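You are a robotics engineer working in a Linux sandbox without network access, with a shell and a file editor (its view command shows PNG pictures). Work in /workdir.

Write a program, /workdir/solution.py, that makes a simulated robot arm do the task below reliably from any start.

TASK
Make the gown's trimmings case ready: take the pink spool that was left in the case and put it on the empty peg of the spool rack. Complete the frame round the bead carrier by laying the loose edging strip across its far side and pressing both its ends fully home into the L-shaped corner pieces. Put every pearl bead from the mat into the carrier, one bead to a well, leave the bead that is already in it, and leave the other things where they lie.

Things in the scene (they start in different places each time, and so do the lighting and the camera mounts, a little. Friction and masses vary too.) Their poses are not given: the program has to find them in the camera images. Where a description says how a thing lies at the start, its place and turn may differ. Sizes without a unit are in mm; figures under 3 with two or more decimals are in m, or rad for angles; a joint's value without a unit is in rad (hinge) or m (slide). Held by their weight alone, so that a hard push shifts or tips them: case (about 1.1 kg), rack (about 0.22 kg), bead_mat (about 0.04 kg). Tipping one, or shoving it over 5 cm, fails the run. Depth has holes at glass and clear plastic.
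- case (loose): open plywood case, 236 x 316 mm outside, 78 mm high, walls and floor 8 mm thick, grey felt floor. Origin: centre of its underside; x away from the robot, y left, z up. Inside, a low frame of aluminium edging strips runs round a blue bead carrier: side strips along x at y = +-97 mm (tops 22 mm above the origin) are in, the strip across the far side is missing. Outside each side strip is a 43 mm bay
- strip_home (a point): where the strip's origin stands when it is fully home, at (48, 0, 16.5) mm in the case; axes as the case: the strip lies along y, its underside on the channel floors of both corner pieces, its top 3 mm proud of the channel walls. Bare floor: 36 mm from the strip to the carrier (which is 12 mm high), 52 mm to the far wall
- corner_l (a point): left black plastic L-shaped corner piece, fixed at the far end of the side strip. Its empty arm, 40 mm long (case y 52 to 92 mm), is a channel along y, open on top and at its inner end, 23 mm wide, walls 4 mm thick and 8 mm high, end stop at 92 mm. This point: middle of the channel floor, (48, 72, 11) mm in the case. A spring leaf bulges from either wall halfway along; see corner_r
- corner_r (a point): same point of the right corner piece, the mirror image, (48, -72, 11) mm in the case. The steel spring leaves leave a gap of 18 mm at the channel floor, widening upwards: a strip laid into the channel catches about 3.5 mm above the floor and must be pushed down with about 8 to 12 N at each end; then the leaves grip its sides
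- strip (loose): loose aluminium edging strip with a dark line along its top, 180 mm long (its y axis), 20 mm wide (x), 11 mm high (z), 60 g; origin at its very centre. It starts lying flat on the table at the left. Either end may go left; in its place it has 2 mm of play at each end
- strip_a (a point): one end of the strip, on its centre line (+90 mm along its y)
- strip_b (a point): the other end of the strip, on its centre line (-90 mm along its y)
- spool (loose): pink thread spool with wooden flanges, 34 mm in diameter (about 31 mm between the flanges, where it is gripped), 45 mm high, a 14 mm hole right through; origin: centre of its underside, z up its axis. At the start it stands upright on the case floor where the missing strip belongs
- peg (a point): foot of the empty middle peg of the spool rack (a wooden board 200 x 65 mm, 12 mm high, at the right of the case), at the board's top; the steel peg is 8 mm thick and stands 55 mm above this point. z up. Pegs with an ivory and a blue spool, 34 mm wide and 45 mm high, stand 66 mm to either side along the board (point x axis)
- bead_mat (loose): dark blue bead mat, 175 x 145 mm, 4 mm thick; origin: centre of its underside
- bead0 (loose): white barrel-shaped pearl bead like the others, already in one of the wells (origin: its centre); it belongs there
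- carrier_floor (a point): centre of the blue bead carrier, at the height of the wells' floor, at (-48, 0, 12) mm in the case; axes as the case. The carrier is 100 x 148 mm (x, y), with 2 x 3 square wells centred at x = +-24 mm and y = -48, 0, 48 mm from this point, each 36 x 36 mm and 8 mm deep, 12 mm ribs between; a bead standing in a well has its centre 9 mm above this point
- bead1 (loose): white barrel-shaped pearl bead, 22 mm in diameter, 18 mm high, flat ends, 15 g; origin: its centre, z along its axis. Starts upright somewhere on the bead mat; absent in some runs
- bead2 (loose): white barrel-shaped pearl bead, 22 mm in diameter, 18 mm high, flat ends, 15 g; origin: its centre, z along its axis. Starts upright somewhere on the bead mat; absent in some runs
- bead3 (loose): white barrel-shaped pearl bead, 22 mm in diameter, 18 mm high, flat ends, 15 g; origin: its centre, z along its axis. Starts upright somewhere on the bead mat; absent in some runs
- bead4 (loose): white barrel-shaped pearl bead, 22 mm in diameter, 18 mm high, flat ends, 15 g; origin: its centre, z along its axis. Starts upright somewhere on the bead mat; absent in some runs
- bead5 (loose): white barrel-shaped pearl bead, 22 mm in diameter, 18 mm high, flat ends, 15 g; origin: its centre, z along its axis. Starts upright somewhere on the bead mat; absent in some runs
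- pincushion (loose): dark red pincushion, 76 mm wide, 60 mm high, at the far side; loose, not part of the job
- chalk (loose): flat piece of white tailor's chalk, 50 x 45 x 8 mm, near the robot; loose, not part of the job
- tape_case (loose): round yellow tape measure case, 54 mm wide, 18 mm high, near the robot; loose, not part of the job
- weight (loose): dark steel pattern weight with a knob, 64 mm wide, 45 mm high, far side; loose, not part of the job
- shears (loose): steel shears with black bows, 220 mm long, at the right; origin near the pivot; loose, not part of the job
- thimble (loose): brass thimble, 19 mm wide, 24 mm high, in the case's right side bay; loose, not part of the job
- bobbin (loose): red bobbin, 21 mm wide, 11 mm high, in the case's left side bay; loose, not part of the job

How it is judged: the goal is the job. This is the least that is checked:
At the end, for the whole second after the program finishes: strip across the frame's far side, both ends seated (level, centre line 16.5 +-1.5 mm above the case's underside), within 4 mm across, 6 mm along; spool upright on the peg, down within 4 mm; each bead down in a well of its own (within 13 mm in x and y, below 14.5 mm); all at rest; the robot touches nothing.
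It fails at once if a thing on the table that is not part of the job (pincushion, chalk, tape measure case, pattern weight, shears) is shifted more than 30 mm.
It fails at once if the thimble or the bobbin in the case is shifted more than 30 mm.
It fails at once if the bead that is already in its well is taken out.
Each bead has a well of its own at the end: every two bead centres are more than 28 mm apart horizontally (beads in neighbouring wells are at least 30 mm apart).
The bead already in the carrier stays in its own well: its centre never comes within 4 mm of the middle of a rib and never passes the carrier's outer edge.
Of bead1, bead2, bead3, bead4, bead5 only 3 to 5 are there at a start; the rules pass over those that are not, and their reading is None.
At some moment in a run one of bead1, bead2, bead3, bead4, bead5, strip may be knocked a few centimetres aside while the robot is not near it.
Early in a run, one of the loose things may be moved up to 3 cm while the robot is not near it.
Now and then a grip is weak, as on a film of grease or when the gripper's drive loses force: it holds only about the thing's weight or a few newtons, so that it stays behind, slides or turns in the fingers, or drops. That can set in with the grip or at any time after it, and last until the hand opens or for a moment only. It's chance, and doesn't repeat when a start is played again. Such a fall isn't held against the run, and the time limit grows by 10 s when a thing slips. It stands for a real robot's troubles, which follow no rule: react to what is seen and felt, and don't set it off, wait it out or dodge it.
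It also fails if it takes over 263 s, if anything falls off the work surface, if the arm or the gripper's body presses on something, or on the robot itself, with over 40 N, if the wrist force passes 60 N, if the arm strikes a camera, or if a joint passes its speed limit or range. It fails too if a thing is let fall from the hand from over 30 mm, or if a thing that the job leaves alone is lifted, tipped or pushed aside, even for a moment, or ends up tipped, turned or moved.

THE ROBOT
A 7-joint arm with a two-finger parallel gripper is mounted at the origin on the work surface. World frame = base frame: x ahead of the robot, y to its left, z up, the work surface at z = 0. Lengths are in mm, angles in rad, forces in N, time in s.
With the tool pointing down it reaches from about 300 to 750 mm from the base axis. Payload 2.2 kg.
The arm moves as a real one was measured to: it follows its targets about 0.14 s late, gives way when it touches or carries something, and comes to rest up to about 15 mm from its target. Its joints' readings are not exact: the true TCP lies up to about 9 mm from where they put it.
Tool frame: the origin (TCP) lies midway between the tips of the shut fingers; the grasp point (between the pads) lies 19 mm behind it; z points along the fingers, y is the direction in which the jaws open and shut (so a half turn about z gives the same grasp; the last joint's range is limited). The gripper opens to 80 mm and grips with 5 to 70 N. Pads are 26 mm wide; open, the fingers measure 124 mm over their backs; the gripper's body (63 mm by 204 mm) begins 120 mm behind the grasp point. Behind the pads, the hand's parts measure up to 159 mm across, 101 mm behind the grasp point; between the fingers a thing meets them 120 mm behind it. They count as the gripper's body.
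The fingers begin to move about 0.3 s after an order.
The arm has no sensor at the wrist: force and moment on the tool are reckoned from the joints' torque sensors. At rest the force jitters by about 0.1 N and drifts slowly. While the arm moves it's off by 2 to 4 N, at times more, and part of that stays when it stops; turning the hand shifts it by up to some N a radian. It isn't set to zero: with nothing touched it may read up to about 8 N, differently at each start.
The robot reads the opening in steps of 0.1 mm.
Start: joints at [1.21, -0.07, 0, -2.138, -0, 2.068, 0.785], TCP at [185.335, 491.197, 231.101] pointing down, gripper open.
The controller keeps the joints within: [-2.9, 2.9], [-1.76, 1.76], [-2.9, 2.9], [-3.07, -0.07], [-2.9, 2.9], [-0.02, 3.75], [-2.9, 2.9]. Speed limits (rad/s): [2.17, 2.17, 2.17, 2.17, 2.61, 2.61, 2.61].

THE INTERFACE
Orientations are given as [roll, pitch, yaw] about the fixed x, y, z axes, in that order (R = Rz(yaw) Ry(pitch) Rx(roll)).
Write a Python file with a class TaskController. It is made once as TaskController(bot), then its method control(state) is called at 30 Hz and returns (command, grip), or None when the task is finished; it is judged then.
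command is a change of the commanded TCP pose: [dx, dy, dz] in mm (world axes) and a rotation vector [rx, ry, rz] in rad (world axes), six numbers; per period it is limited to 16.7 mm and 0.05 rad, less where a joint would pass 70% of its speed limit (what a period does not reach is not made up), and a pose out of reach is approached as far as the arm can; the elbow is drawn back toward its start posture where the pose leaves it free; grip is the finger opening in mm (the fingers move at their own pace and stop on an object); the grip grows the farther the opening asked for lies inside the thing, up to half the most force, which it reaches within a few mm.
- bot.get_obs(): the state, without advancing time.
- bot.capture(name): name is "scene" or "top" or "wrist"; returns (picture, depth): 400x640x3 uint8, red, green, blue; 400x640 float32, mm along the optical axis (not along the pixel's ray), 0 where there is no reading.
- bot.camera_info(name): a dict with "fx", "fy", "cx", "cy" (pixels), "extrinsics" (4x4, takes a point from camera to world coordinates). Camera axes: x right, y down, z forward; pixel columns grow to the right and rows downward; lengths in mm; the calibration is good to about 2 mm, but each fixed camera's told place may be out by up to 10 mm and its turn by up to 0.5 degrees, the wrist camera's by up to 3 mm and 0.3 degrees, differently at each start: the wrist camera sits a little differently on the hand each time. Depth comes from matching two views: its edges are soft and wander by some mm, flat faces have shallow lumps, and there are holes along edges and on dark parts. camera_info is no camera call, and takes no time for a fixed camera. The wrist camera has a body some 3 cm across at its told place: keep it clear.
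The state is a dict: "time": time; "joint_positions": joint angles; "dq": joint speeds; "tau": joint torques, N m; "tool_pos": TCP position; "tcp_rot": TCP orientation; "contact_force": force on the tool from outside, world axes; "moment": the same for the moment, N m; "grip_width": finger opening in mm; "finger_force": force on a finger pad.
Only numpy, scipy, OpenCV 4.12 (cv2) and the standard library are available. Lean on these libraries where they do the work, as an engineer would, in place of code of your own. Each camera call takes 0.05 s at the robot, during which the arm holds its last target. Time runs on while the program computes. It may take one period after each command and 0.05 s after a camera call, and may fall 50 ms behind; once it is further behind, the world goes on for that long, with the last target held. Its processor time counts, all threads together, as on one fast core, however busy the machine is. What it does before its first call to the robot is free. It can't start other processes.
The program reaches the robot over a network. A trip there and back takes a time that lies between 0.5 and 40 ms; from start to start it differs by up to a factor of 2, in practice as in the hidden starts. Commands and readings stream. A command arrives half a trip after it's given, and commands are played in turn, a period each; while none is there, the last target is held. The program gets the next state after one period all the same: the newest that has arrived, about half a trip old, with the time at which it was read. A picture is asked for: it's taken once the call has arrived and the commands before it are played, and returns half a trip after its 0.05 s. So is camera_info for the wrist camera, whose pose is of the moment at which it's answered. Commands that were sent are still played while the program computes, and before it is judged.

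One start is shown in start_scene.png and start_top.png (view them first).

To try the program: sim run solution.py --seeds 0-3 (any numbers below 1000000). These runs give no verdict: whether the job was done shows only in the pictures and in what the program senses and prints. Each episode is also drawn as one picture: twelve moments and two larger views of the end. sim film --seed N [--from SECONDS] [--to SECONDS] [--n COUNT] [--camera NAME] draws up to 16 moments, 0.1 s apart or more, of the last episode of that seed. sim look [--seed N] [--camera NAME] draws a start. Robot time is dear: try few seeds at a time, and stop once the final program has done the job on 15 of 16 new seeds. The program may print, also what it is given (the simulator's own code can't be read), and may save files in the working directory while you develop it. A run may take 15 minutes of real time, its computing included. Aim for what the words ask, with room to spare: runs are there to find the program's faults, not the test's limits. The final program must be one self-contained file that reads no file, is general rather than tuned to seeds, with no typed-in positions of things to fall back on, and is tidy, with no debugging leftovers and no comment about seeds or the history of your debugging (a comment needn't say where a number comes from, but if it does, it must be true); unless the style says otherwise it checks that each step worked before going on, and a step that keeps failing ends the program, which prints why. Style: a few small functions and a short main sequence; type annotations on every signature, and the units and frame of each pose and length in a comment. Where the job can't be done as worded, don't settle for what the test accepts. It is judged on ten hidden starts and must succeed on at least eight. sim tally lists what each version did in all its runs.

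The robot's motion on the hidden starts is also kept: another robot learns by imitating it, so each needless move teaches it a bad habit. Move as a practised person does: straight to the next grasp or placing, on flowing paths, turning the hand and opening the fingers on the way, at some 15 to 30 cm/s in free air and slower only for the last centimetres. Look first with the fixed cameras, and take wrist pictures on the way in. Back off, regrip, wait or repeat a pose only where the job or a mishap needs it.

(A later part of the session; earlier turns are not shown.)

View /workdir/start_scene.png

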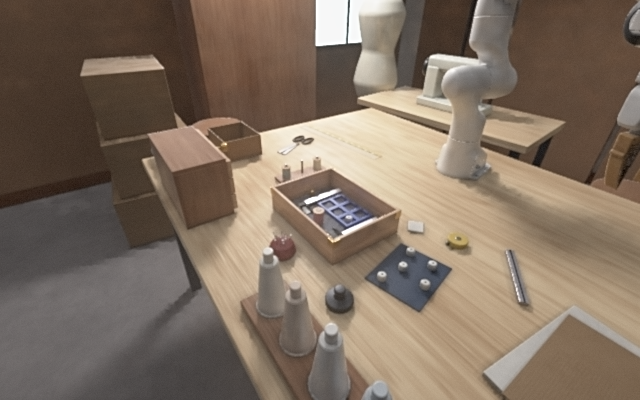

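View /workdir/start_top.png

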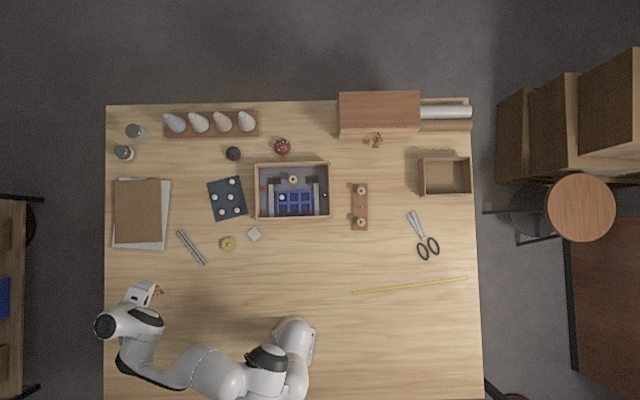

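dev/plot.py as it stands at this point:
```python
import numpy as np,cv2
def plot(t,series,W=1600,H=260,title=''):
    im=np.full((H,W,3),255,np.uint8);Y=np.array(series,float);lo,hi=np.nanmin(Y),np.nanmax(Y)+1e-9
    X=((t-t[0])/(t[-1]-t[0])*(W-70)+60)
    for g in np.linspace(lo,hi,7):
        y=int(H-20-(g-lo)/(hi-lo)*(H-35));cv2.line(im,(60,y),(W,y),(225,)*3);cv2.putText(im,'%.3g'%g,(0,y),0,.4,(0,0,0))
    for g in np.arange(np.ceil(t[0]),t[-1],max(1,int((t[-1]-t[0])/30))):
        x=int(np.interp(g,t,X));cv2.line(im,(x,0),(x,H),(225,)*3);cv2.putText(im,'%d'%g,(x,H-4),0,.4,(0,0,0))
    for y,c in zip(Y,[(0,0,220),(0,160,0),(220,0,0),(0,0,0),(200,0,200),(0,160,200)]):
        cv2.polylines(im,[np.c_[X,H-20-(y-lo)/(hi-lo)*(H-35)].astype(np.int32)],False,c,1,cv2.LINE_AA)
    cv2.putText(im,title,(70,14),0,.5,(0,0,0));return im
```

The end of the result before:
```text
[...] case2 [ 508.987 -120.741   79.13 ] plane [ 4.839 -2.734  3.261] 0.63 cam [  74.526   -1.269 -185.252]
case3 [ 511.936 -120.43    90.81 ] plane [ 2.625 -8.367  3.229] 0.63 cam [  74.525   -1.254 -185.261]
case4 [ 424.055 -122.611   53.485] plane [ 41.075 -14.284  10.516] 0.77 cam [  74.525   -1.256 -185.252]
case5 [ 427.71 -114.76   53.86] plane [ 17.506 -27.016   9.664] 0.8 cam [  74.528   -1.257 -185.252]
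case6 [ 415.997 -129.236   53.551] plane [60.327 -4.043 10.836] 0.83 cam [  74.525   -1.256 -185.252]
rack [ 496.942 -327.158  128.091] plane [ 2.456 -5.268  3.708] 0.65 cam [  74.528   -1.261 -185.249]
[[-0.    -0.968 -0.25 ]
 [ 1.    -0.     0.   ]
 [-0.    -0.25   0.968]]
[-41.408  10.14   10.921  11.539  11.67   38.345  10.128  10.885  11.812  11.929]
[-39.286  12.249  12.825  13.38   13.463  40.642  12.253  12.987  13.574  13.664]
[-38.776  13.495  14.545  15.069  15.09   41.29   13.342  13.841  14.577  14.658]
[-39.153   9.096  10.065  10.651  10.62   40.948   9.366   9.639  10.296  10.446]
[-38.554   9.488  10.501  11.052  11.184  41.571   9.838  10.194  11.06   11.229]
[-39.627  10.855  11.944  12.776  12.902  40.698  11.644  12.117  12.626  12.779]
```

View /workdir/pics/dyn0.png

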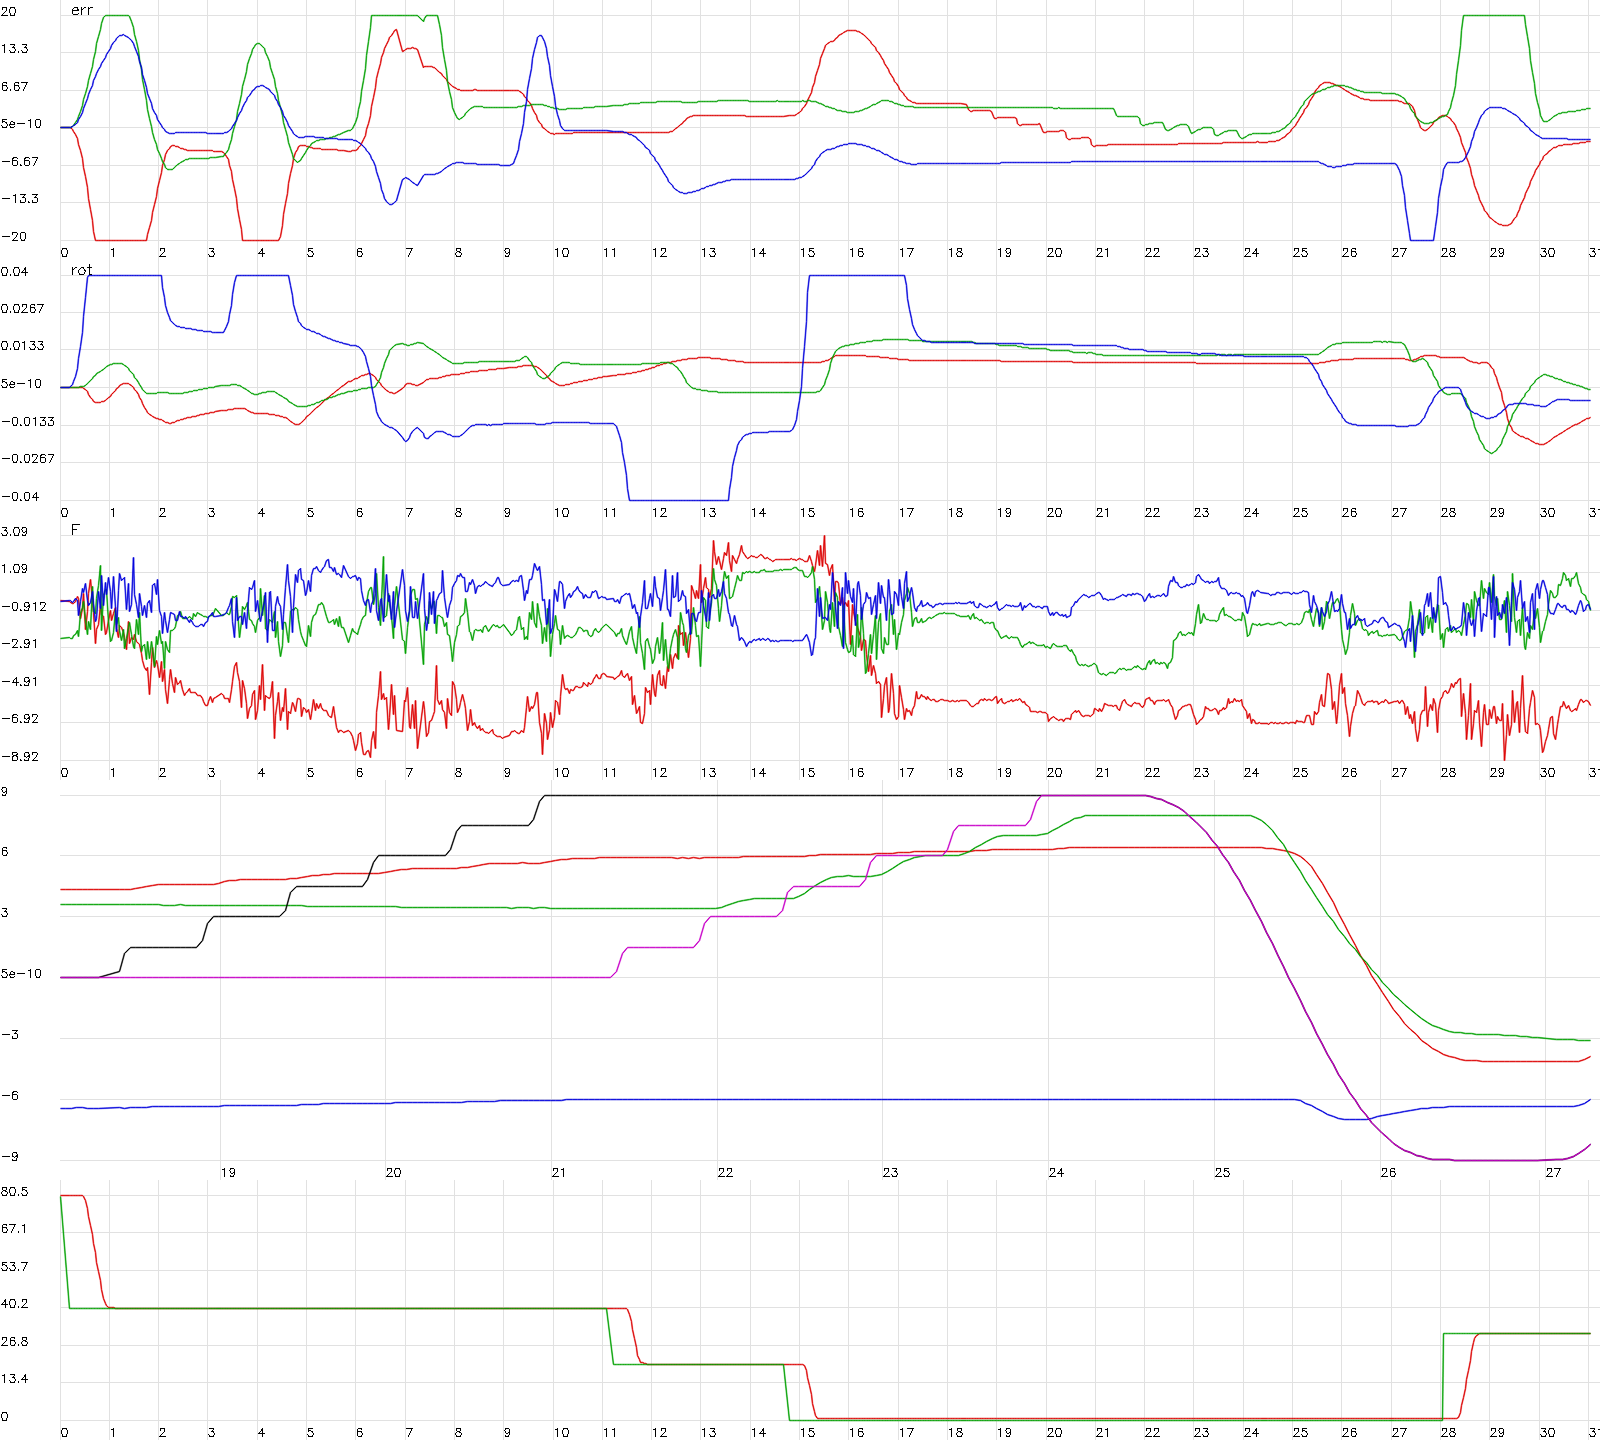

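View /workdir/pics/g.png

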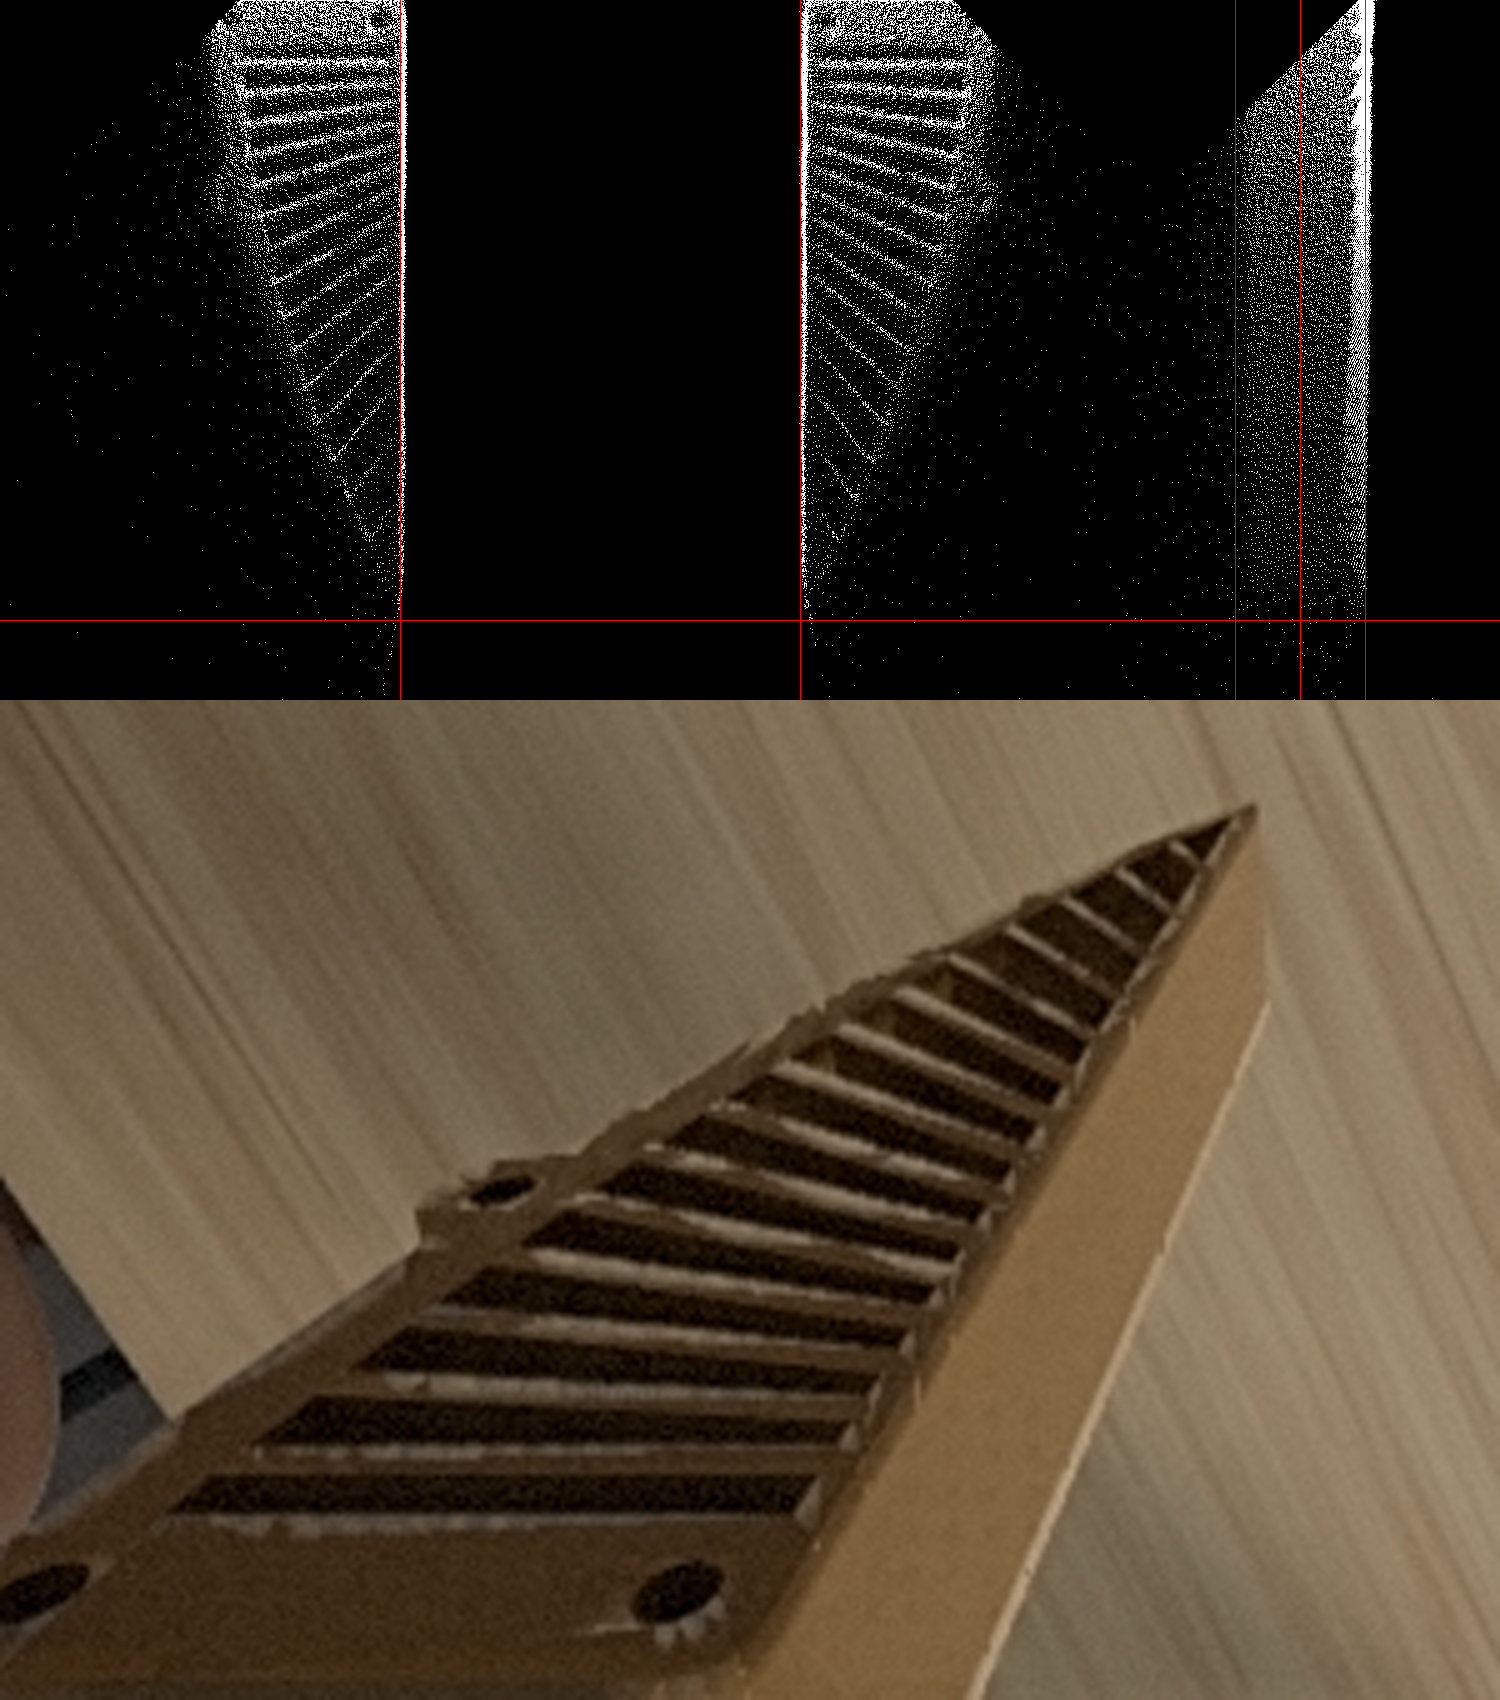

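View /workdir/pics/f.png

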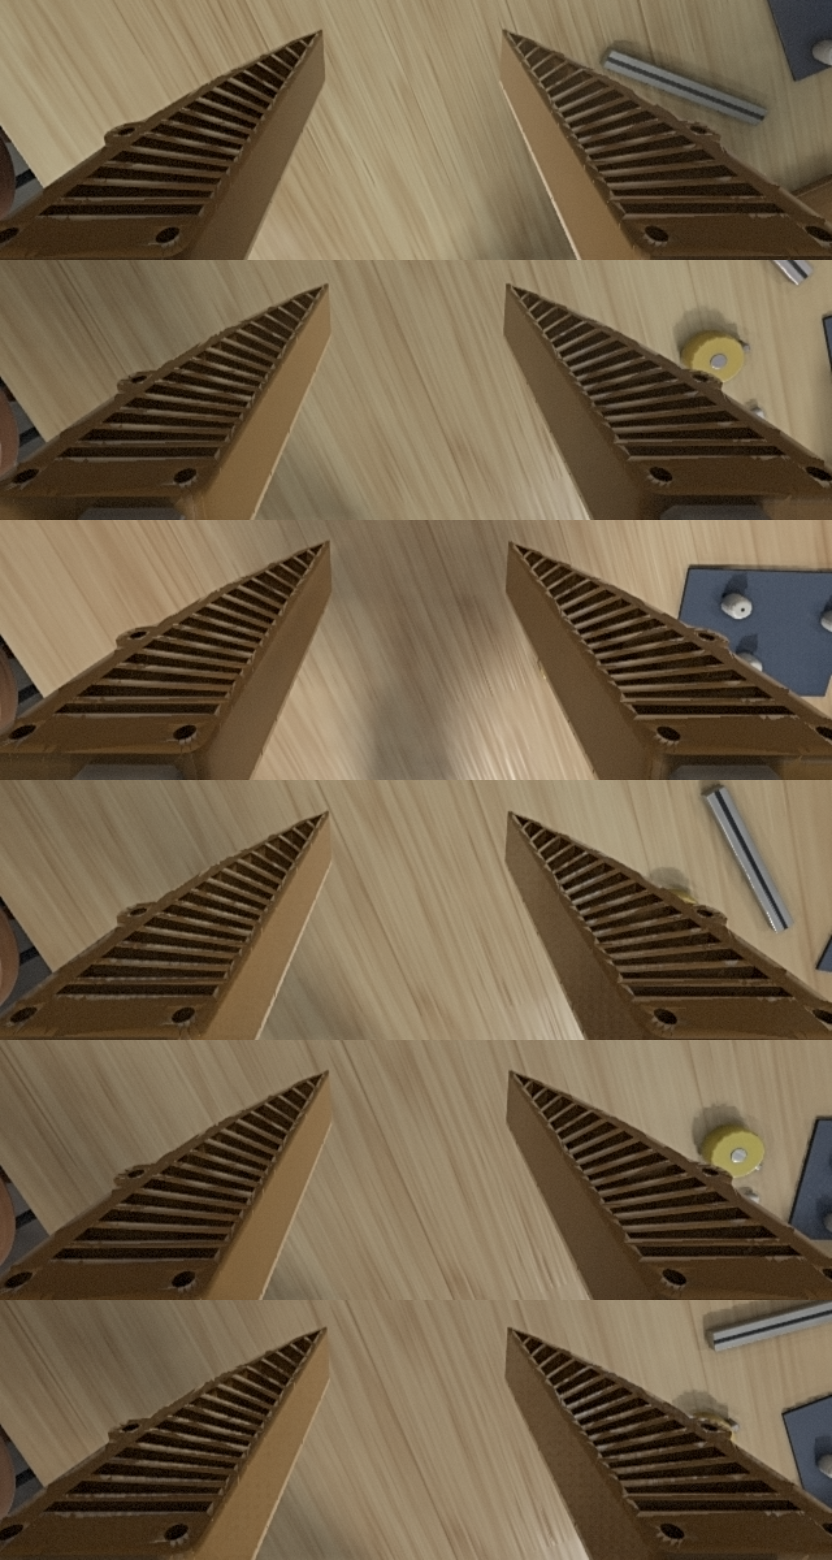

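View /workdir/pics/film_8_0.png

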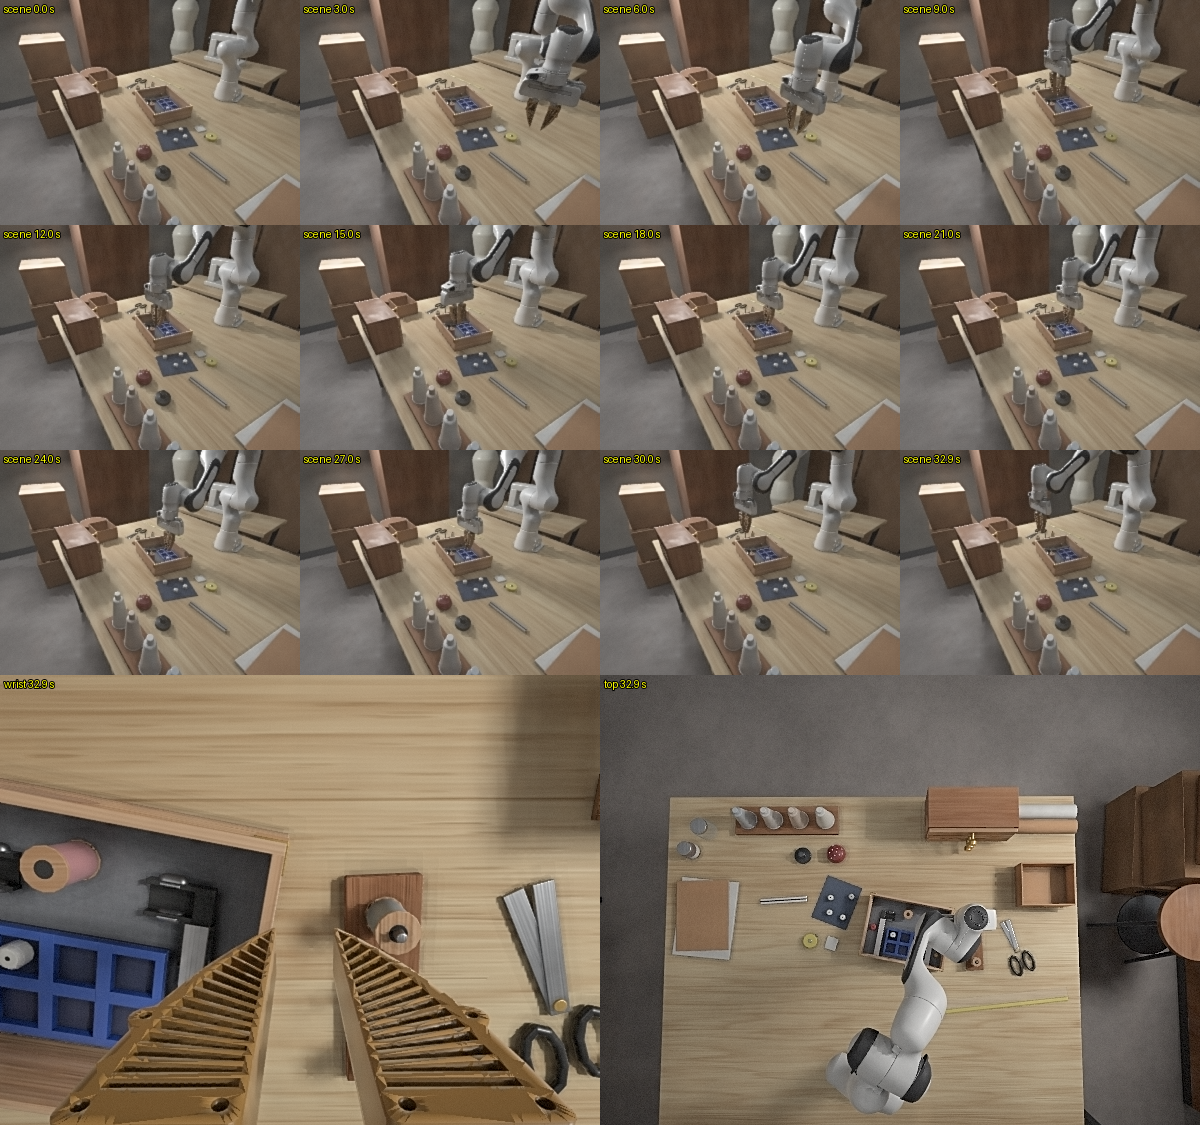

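```bash
cd /workdir; cat > dev/probe2.py <<'E'
import numpy as np, pickle
class TaskController:
    def __init__(s,bot):
        s.bot=bot;s.g=None;s.log=[];s.grip=80
    def control(s,st):
        s.st=st
        if s.g is None:
            s.p=np.array(st['tool_pos']);s.yaw=st['tcp_rot'][2];s.g=s.main()
        s.log.append((st,s.p.copy(),s.yaw,s.grip))
        return next(s.g,None)
    def move(s,p,yaw,T,wait=.5):
        p0,y0=s.p.copy(),s.yaw;n=int(T*30)
        for i in range(1,n+1):
            u=i/n;u=u**3*(10-15*u+6*u*u)
            q=p0+(np.array(p)-p0)*u;y=y0+(yaw-y0)*u
            c=np.r_[q-s.p,0,0,y-s.yaw];s.p=q;s.yaw=y
            yield c,s.grip
        for i in range(int(wait*30)): yield np.zeros(6),s.grip
    def main(s):
        r=np.random.default_rng(0)
        for c,y in (([550,250,130],0),([550,-80,130],1.57),([430,-350,130],0)):
            yield from s.move(c,y,2.2)
            for a in (20,10,4,4,2,25):
                yield from s.move(c+r.uniform(-a,a,3),y+r.uniform(-a,a)*.006,.7)
        pickle.dump(s.log,open('data/p2.pkl','wb'))
E
sim run dev/probe2.py --seeds 2
cat > dev/ident.py <<'E'
import numpy as np,pickle,cv2
from scipy.spatial.transform import Rotation as Rot
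from scipy.optimize import least_squares
from plot import plot
np.set_printoptions(precision=4,suppress=True,linewidth=150)
h=np.pi/2
DH=[(0,333,0),(0,0,-h),(0,316,h),(82.5,0,h),(-82.5,384,-h),(0,0,h),(88,0,h)]
def fk(q):
    T=np.eye(4);O=[];Z=[]
    for (a,d,al),th in zip(DH,q):
        c,s,ca,sa=np.cos(th),np.sin(th),np.cos(al),np.sin(al)
        T=T@np.array([[c,-s,0,a],[s*ca,c*ca,-sa,-d*sa],[s*sa,c*sa,ca,d*ca],[0,0,0,1]]);O.append(T[:3,3]);Z.append(T[:3,2])
    return T,np.array(O),np.array(Z)
def jac(q,p):
    T,O,Z=fk(q);return np.vstack([np.cross(Z,p-O).T,Z.T])
if __name__=='__main__':
  log=pickle.load(open('data/p2.pkl','rb'))
  t=np.array([l[0]['time'] for l in log]);p=np.array([l[0]['tool_pos'] for l in log]);c=np.array([l[1] for l in log]);q=np.array([l[0]['joint_positions'] for l in log])
  print(t[:6],np.unique(np.diff(t).round(3)))
  for i in (0,300,600):
    T=fk(q[i])[0];print(T[:3,:3].T@(p[i]-T[:3,3]),q[i])
  rv=np.array([(Rot.from_euler('xyz',l[0]['tcp_rot'])*Rot.from_euler('xyz',[np.pi,0,l[2]]).inv()).as_rotvec() for l in log])
  e=np.c_[p-c,rv];J=np.array([jac(a,b) for a,b in zip(q,p)]);dq=np.gradient(q,axis=0)*30;ddq=np.gradient(dq,axis=0)*30
  W=np.array([1,1,1,300,300,300])
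  def model(x):
    d,sg,T,M=x.reshape(4,7);z=np.zeros(7);Z=[z]
    for s in np.diff(q,axis=0):
        z=z+(np.sign(s)-z)*(1-np.exp(-abs(s)/abs(sg)));Z.append(z)
    return -np.einsum('nij,nj->ni',J,np.array(Z)*d+T*dq+M*ddq)
  r=least_squares(lambda x:((model(x)-e)*W).ravel(),np.r_[[.005]*7,[.003]*7,[.14]*7,[.001]*7],x_scale='jac',loss='soft_l1')
  print(r.x.reshape(4,7));res=model(r.x)-e;print(res.std(0))
  cv2.imwrite('pics/id.png',np.vstack([plot(t,np.clip(e[:,:3],-15,15).T),plot(t,res[:,:3].T),plot(t,res[:,3:].T),plot(t,q[:,[0,2,4]].T)]))
E
python3 dev/ident.py
```

View /workdir/pics/id.png

```text
seed 2: ran (31.02 s)
  peaks (forces smoothed over 0.04 s; joint_speed as a share of its limit): {'wrist_N': 0.98, 'joint_speed': 0.68}
seed 2 drawn, picture: /workdir/pics/film_9_2.png
1 run
[0.     0.025  0.0583 0.0917 0.125  0.1583] [0.025 0.033]
[ -0.   -0.  312.3] [ 1.21   -0.0694 -0.0009 -2.1375 -0.      2.0679  0.785 ]
[ -0.   -0.  312.3] [ 0.4503  0.2077 -0.0343 -2.0469  0.019   2.2418  1.1621]
[  0.   -0.  312.3] [-0.1088  0.1438 -0.0013 -2.1859  0.0162  2.3211 -0.9356]
[[ 0.0057 -0.0024  0.0007  0.001   0.0127  0.0068  0.0139]
 [-0.0581 -0.0037  0.      0.0044 -0.0001 -0.0004  0.0001]
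 [ 0.1346  0.2385  0.1683  0.2303  0.208   0.2074  0.1622]
 [ 0.0155  0.0144  0.0113  0.0137  0.0083  0.0129  0.0087]]
[3.5123 2.0487 2.9523 0.0054 0.0055 0.0055]
```

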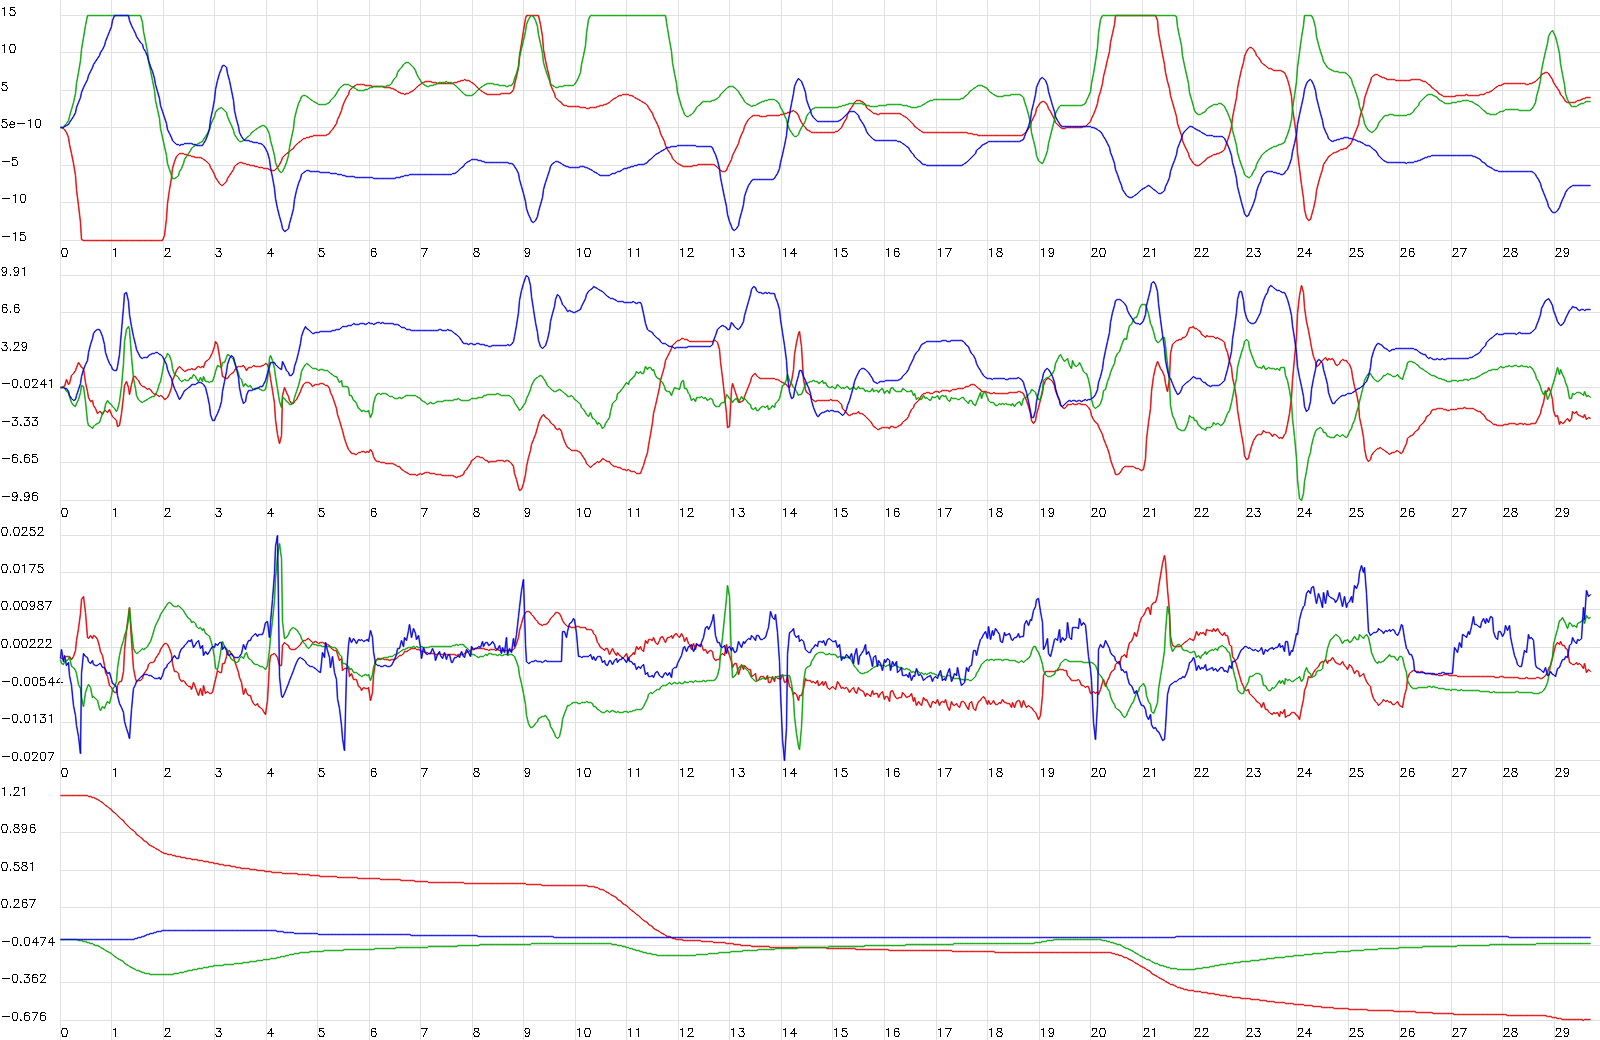

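```bash
cd /workdir; cat > dev/ident2.py <<'E'
from ident import *
log=pickle.load(open('data/p2.pkl','rb'))
t=np.array([l[0]['time'] for l in log]);p=np.array([l[0]['tool_pos'] for l in log]);c=np.array([l[1] for l in log]);q=np.array([l[0]['joint_positions'] for l in log])
R0=fk(q[0])[0][:3,:3].T@Rot.from_euler('xyz',log[0][0]['tcp_rot']).as_matrix()
qc=[];I=[0,1,3,4,5,6]
for i,l in enumerate(log):
    x=q[min(i+5,len(q)-1)].copy()
    for k in range(4):
        T=fk(x)[0];pp=T[:3,3]+312.3*T[:3,2]
        e=np.r_[l[1]-pp,(Rot.from_euler('xyz',[np.pi,0,l[2]])*Rot.from_matrix(T[:3,:3]@R0).inv()).as_rotvec()]
        x[I]+=np.linalg.solve(jac(x,pp)[:,I],e)
    qc.append(x)
qc=np.array(qc);E=(qc[:-5]-q[5:])*1000;dq=np.gradient(q,axis=0)[5:]*30
dqc=np.gradient(qc,axis=0)[:-5]*30
cv2.imwrite('pics/id.png',np.vstack([plot(t[5:],[np.clip(E[:,j],-18,18),np.clip(dq[:,j]*200,-18,18),np.clip(dqc[:,j]*200,-18,18)],title='j%d'%(j+1)) for j in I]))
pickle.dump((t,q,qc),open('data/qc.pkl','wb'))
E
python3 dev/ident2.py
```

View /workdir/pics/id.png

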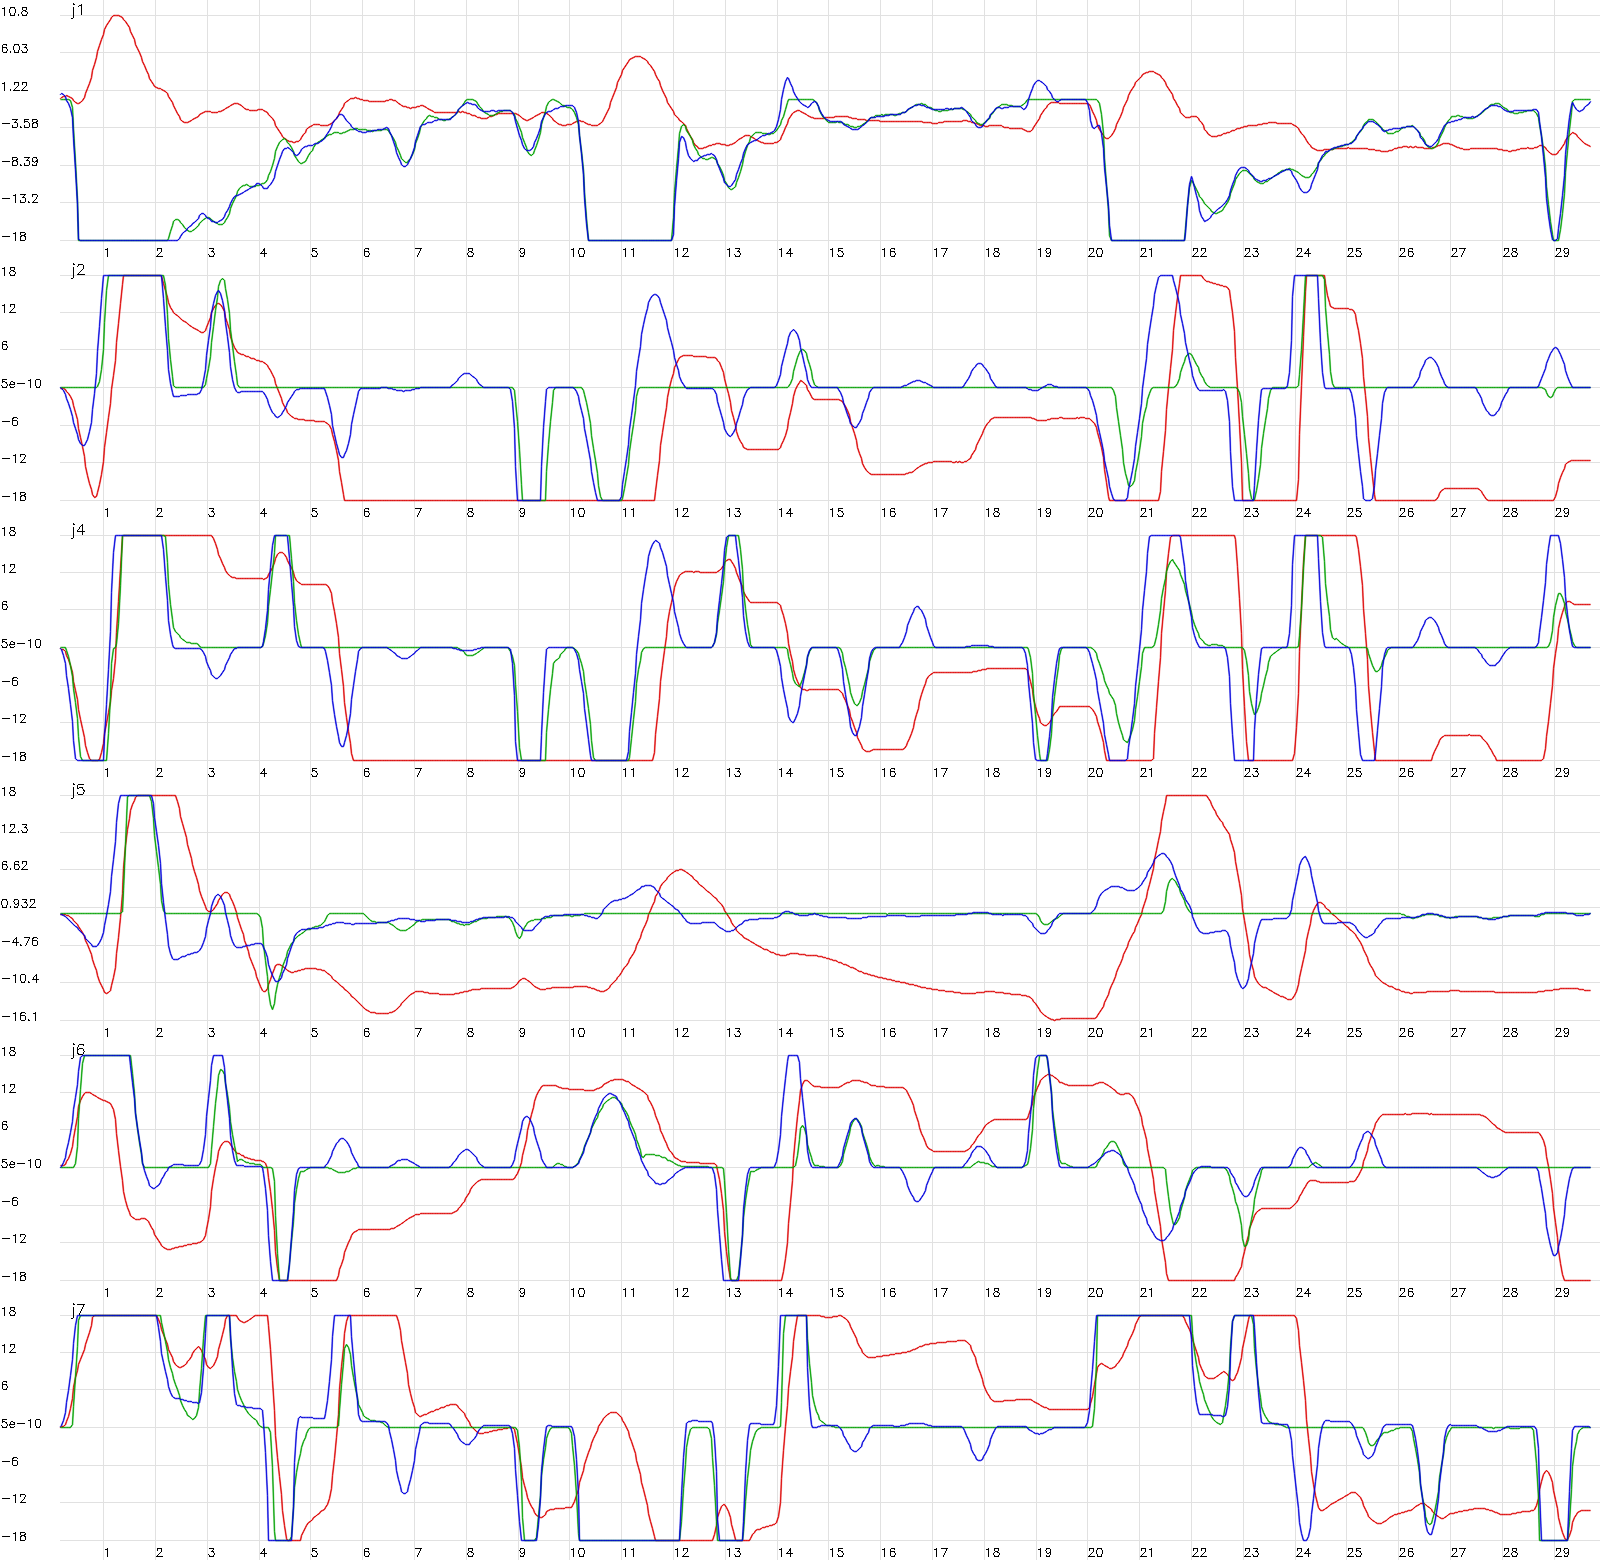

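```bash
cd /workdir; cat > dev/ident3.py <<'E'
from ident import *
log=pickle.load(open('data/p2.pkl','rb'))
t=np.array([l[0]['time'] for l in log]);p=np.array([l[0]['tool_pos'] for l in log]);q=np.array([l[0]['joint_positions'] for l in log])
R0=fk(q[0])[0][:3,:3].T@Rot.from_euler('xyz',log[0][0]['tcp_rot']).as_matrix()
S=np.array([1e-3]*3+[1]*3)
def cmds(g):
  x=q[0].copy();qc=[]
  for l in log:
    for k in range(3):
        T=fk(x)[0];pp=T[:3,3]+312.3*T[:3,2]
        e=np.r_[l[1]-pp,(Rot.from_euler('xyz',[np.pi,0,l[2]])*Rot.from_matrix(T[:3,:3]@R0).inv()).as_rotvec()]*S
        J=jac(x,pp)*S[:,None];Ji=np.linalg.pinv(J);x=x+Ji@e
        if k==0:x=x+(np.eye(7)-Ji@J)@(q[0]-x)*g
    qc.append(x)
  return np.array(qc)
t,q,qc=pickle.load(open('data/qc.pkl','rb'))
J=np.array([jac(a,b)*S[:,None] for a,b in zip(q,p)]);dq=np.gradient(q,axis=0)*30;ddq=np.gradient(dq,axis=0)*30
Kq=np.array([40,30,50,25,35,25,10.]);Kd=np.array([4,6,5,5,3,2,1.])
N=np.array([np.linalg.svd(j)[2][-1] for j in J]);N/=N[:,2:3]
E0=np.roll(qc,1,0)-q;E0-=N*E0[:,2:3]
def tau(x):
    kx,kr=x[:2];e=E0+N*(x[2]*np.tanh(dq[:,2:3]/.002)+x[3]*dq[:,2:3])
    F=np.einsum('nij,nj->ni',J,e)*[kx,kx,kx,kr,kr,kr]-np.einsum('nij,nj->ni',J,dq)*[x[4],x[4],x[4],2,2,2]
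    return np.einsum('nij,ni->nj',J,F)+Kq*e-Kd*dq
m=(abs(dq)>.004)&(abs(dq).max(1)<.15)[:,None];m[:3]=False
def res(x):return (tau(x)-x[5:12]*np.sign(dq)-x[12:19])[m]
r=least_squares(res,np.r_[400,15,.005,.1,37,[.5]*7,[0]*7],loss='soft_l1',f_scale=.1,x_scale='jac');print(r.x,res(r.x).std())
T=tau(r.x)
cv2.imwrite('pics/id.png',np.vstack([plot(t[2:],[np.clip(T[2:,j],-2.5,2.5),np.clip(dq[2:,j]*20,-.5,.5)],title='j%d'%(j+1),H=220) for j in range(7)]))
E
python3 dev/ident3.py
```

View /workdir/pics/id.png

```text
[-14.629    4.1158   0.0044   0.1063  -9.3495   0.2168   0.5311   0.2662   0.422    0.5473   0.4079   0.1619  -0.0721  -0.303   -0.0076  -0.0305
   0.0602  -0.0476   0.0097] 0.11903314010358483
```

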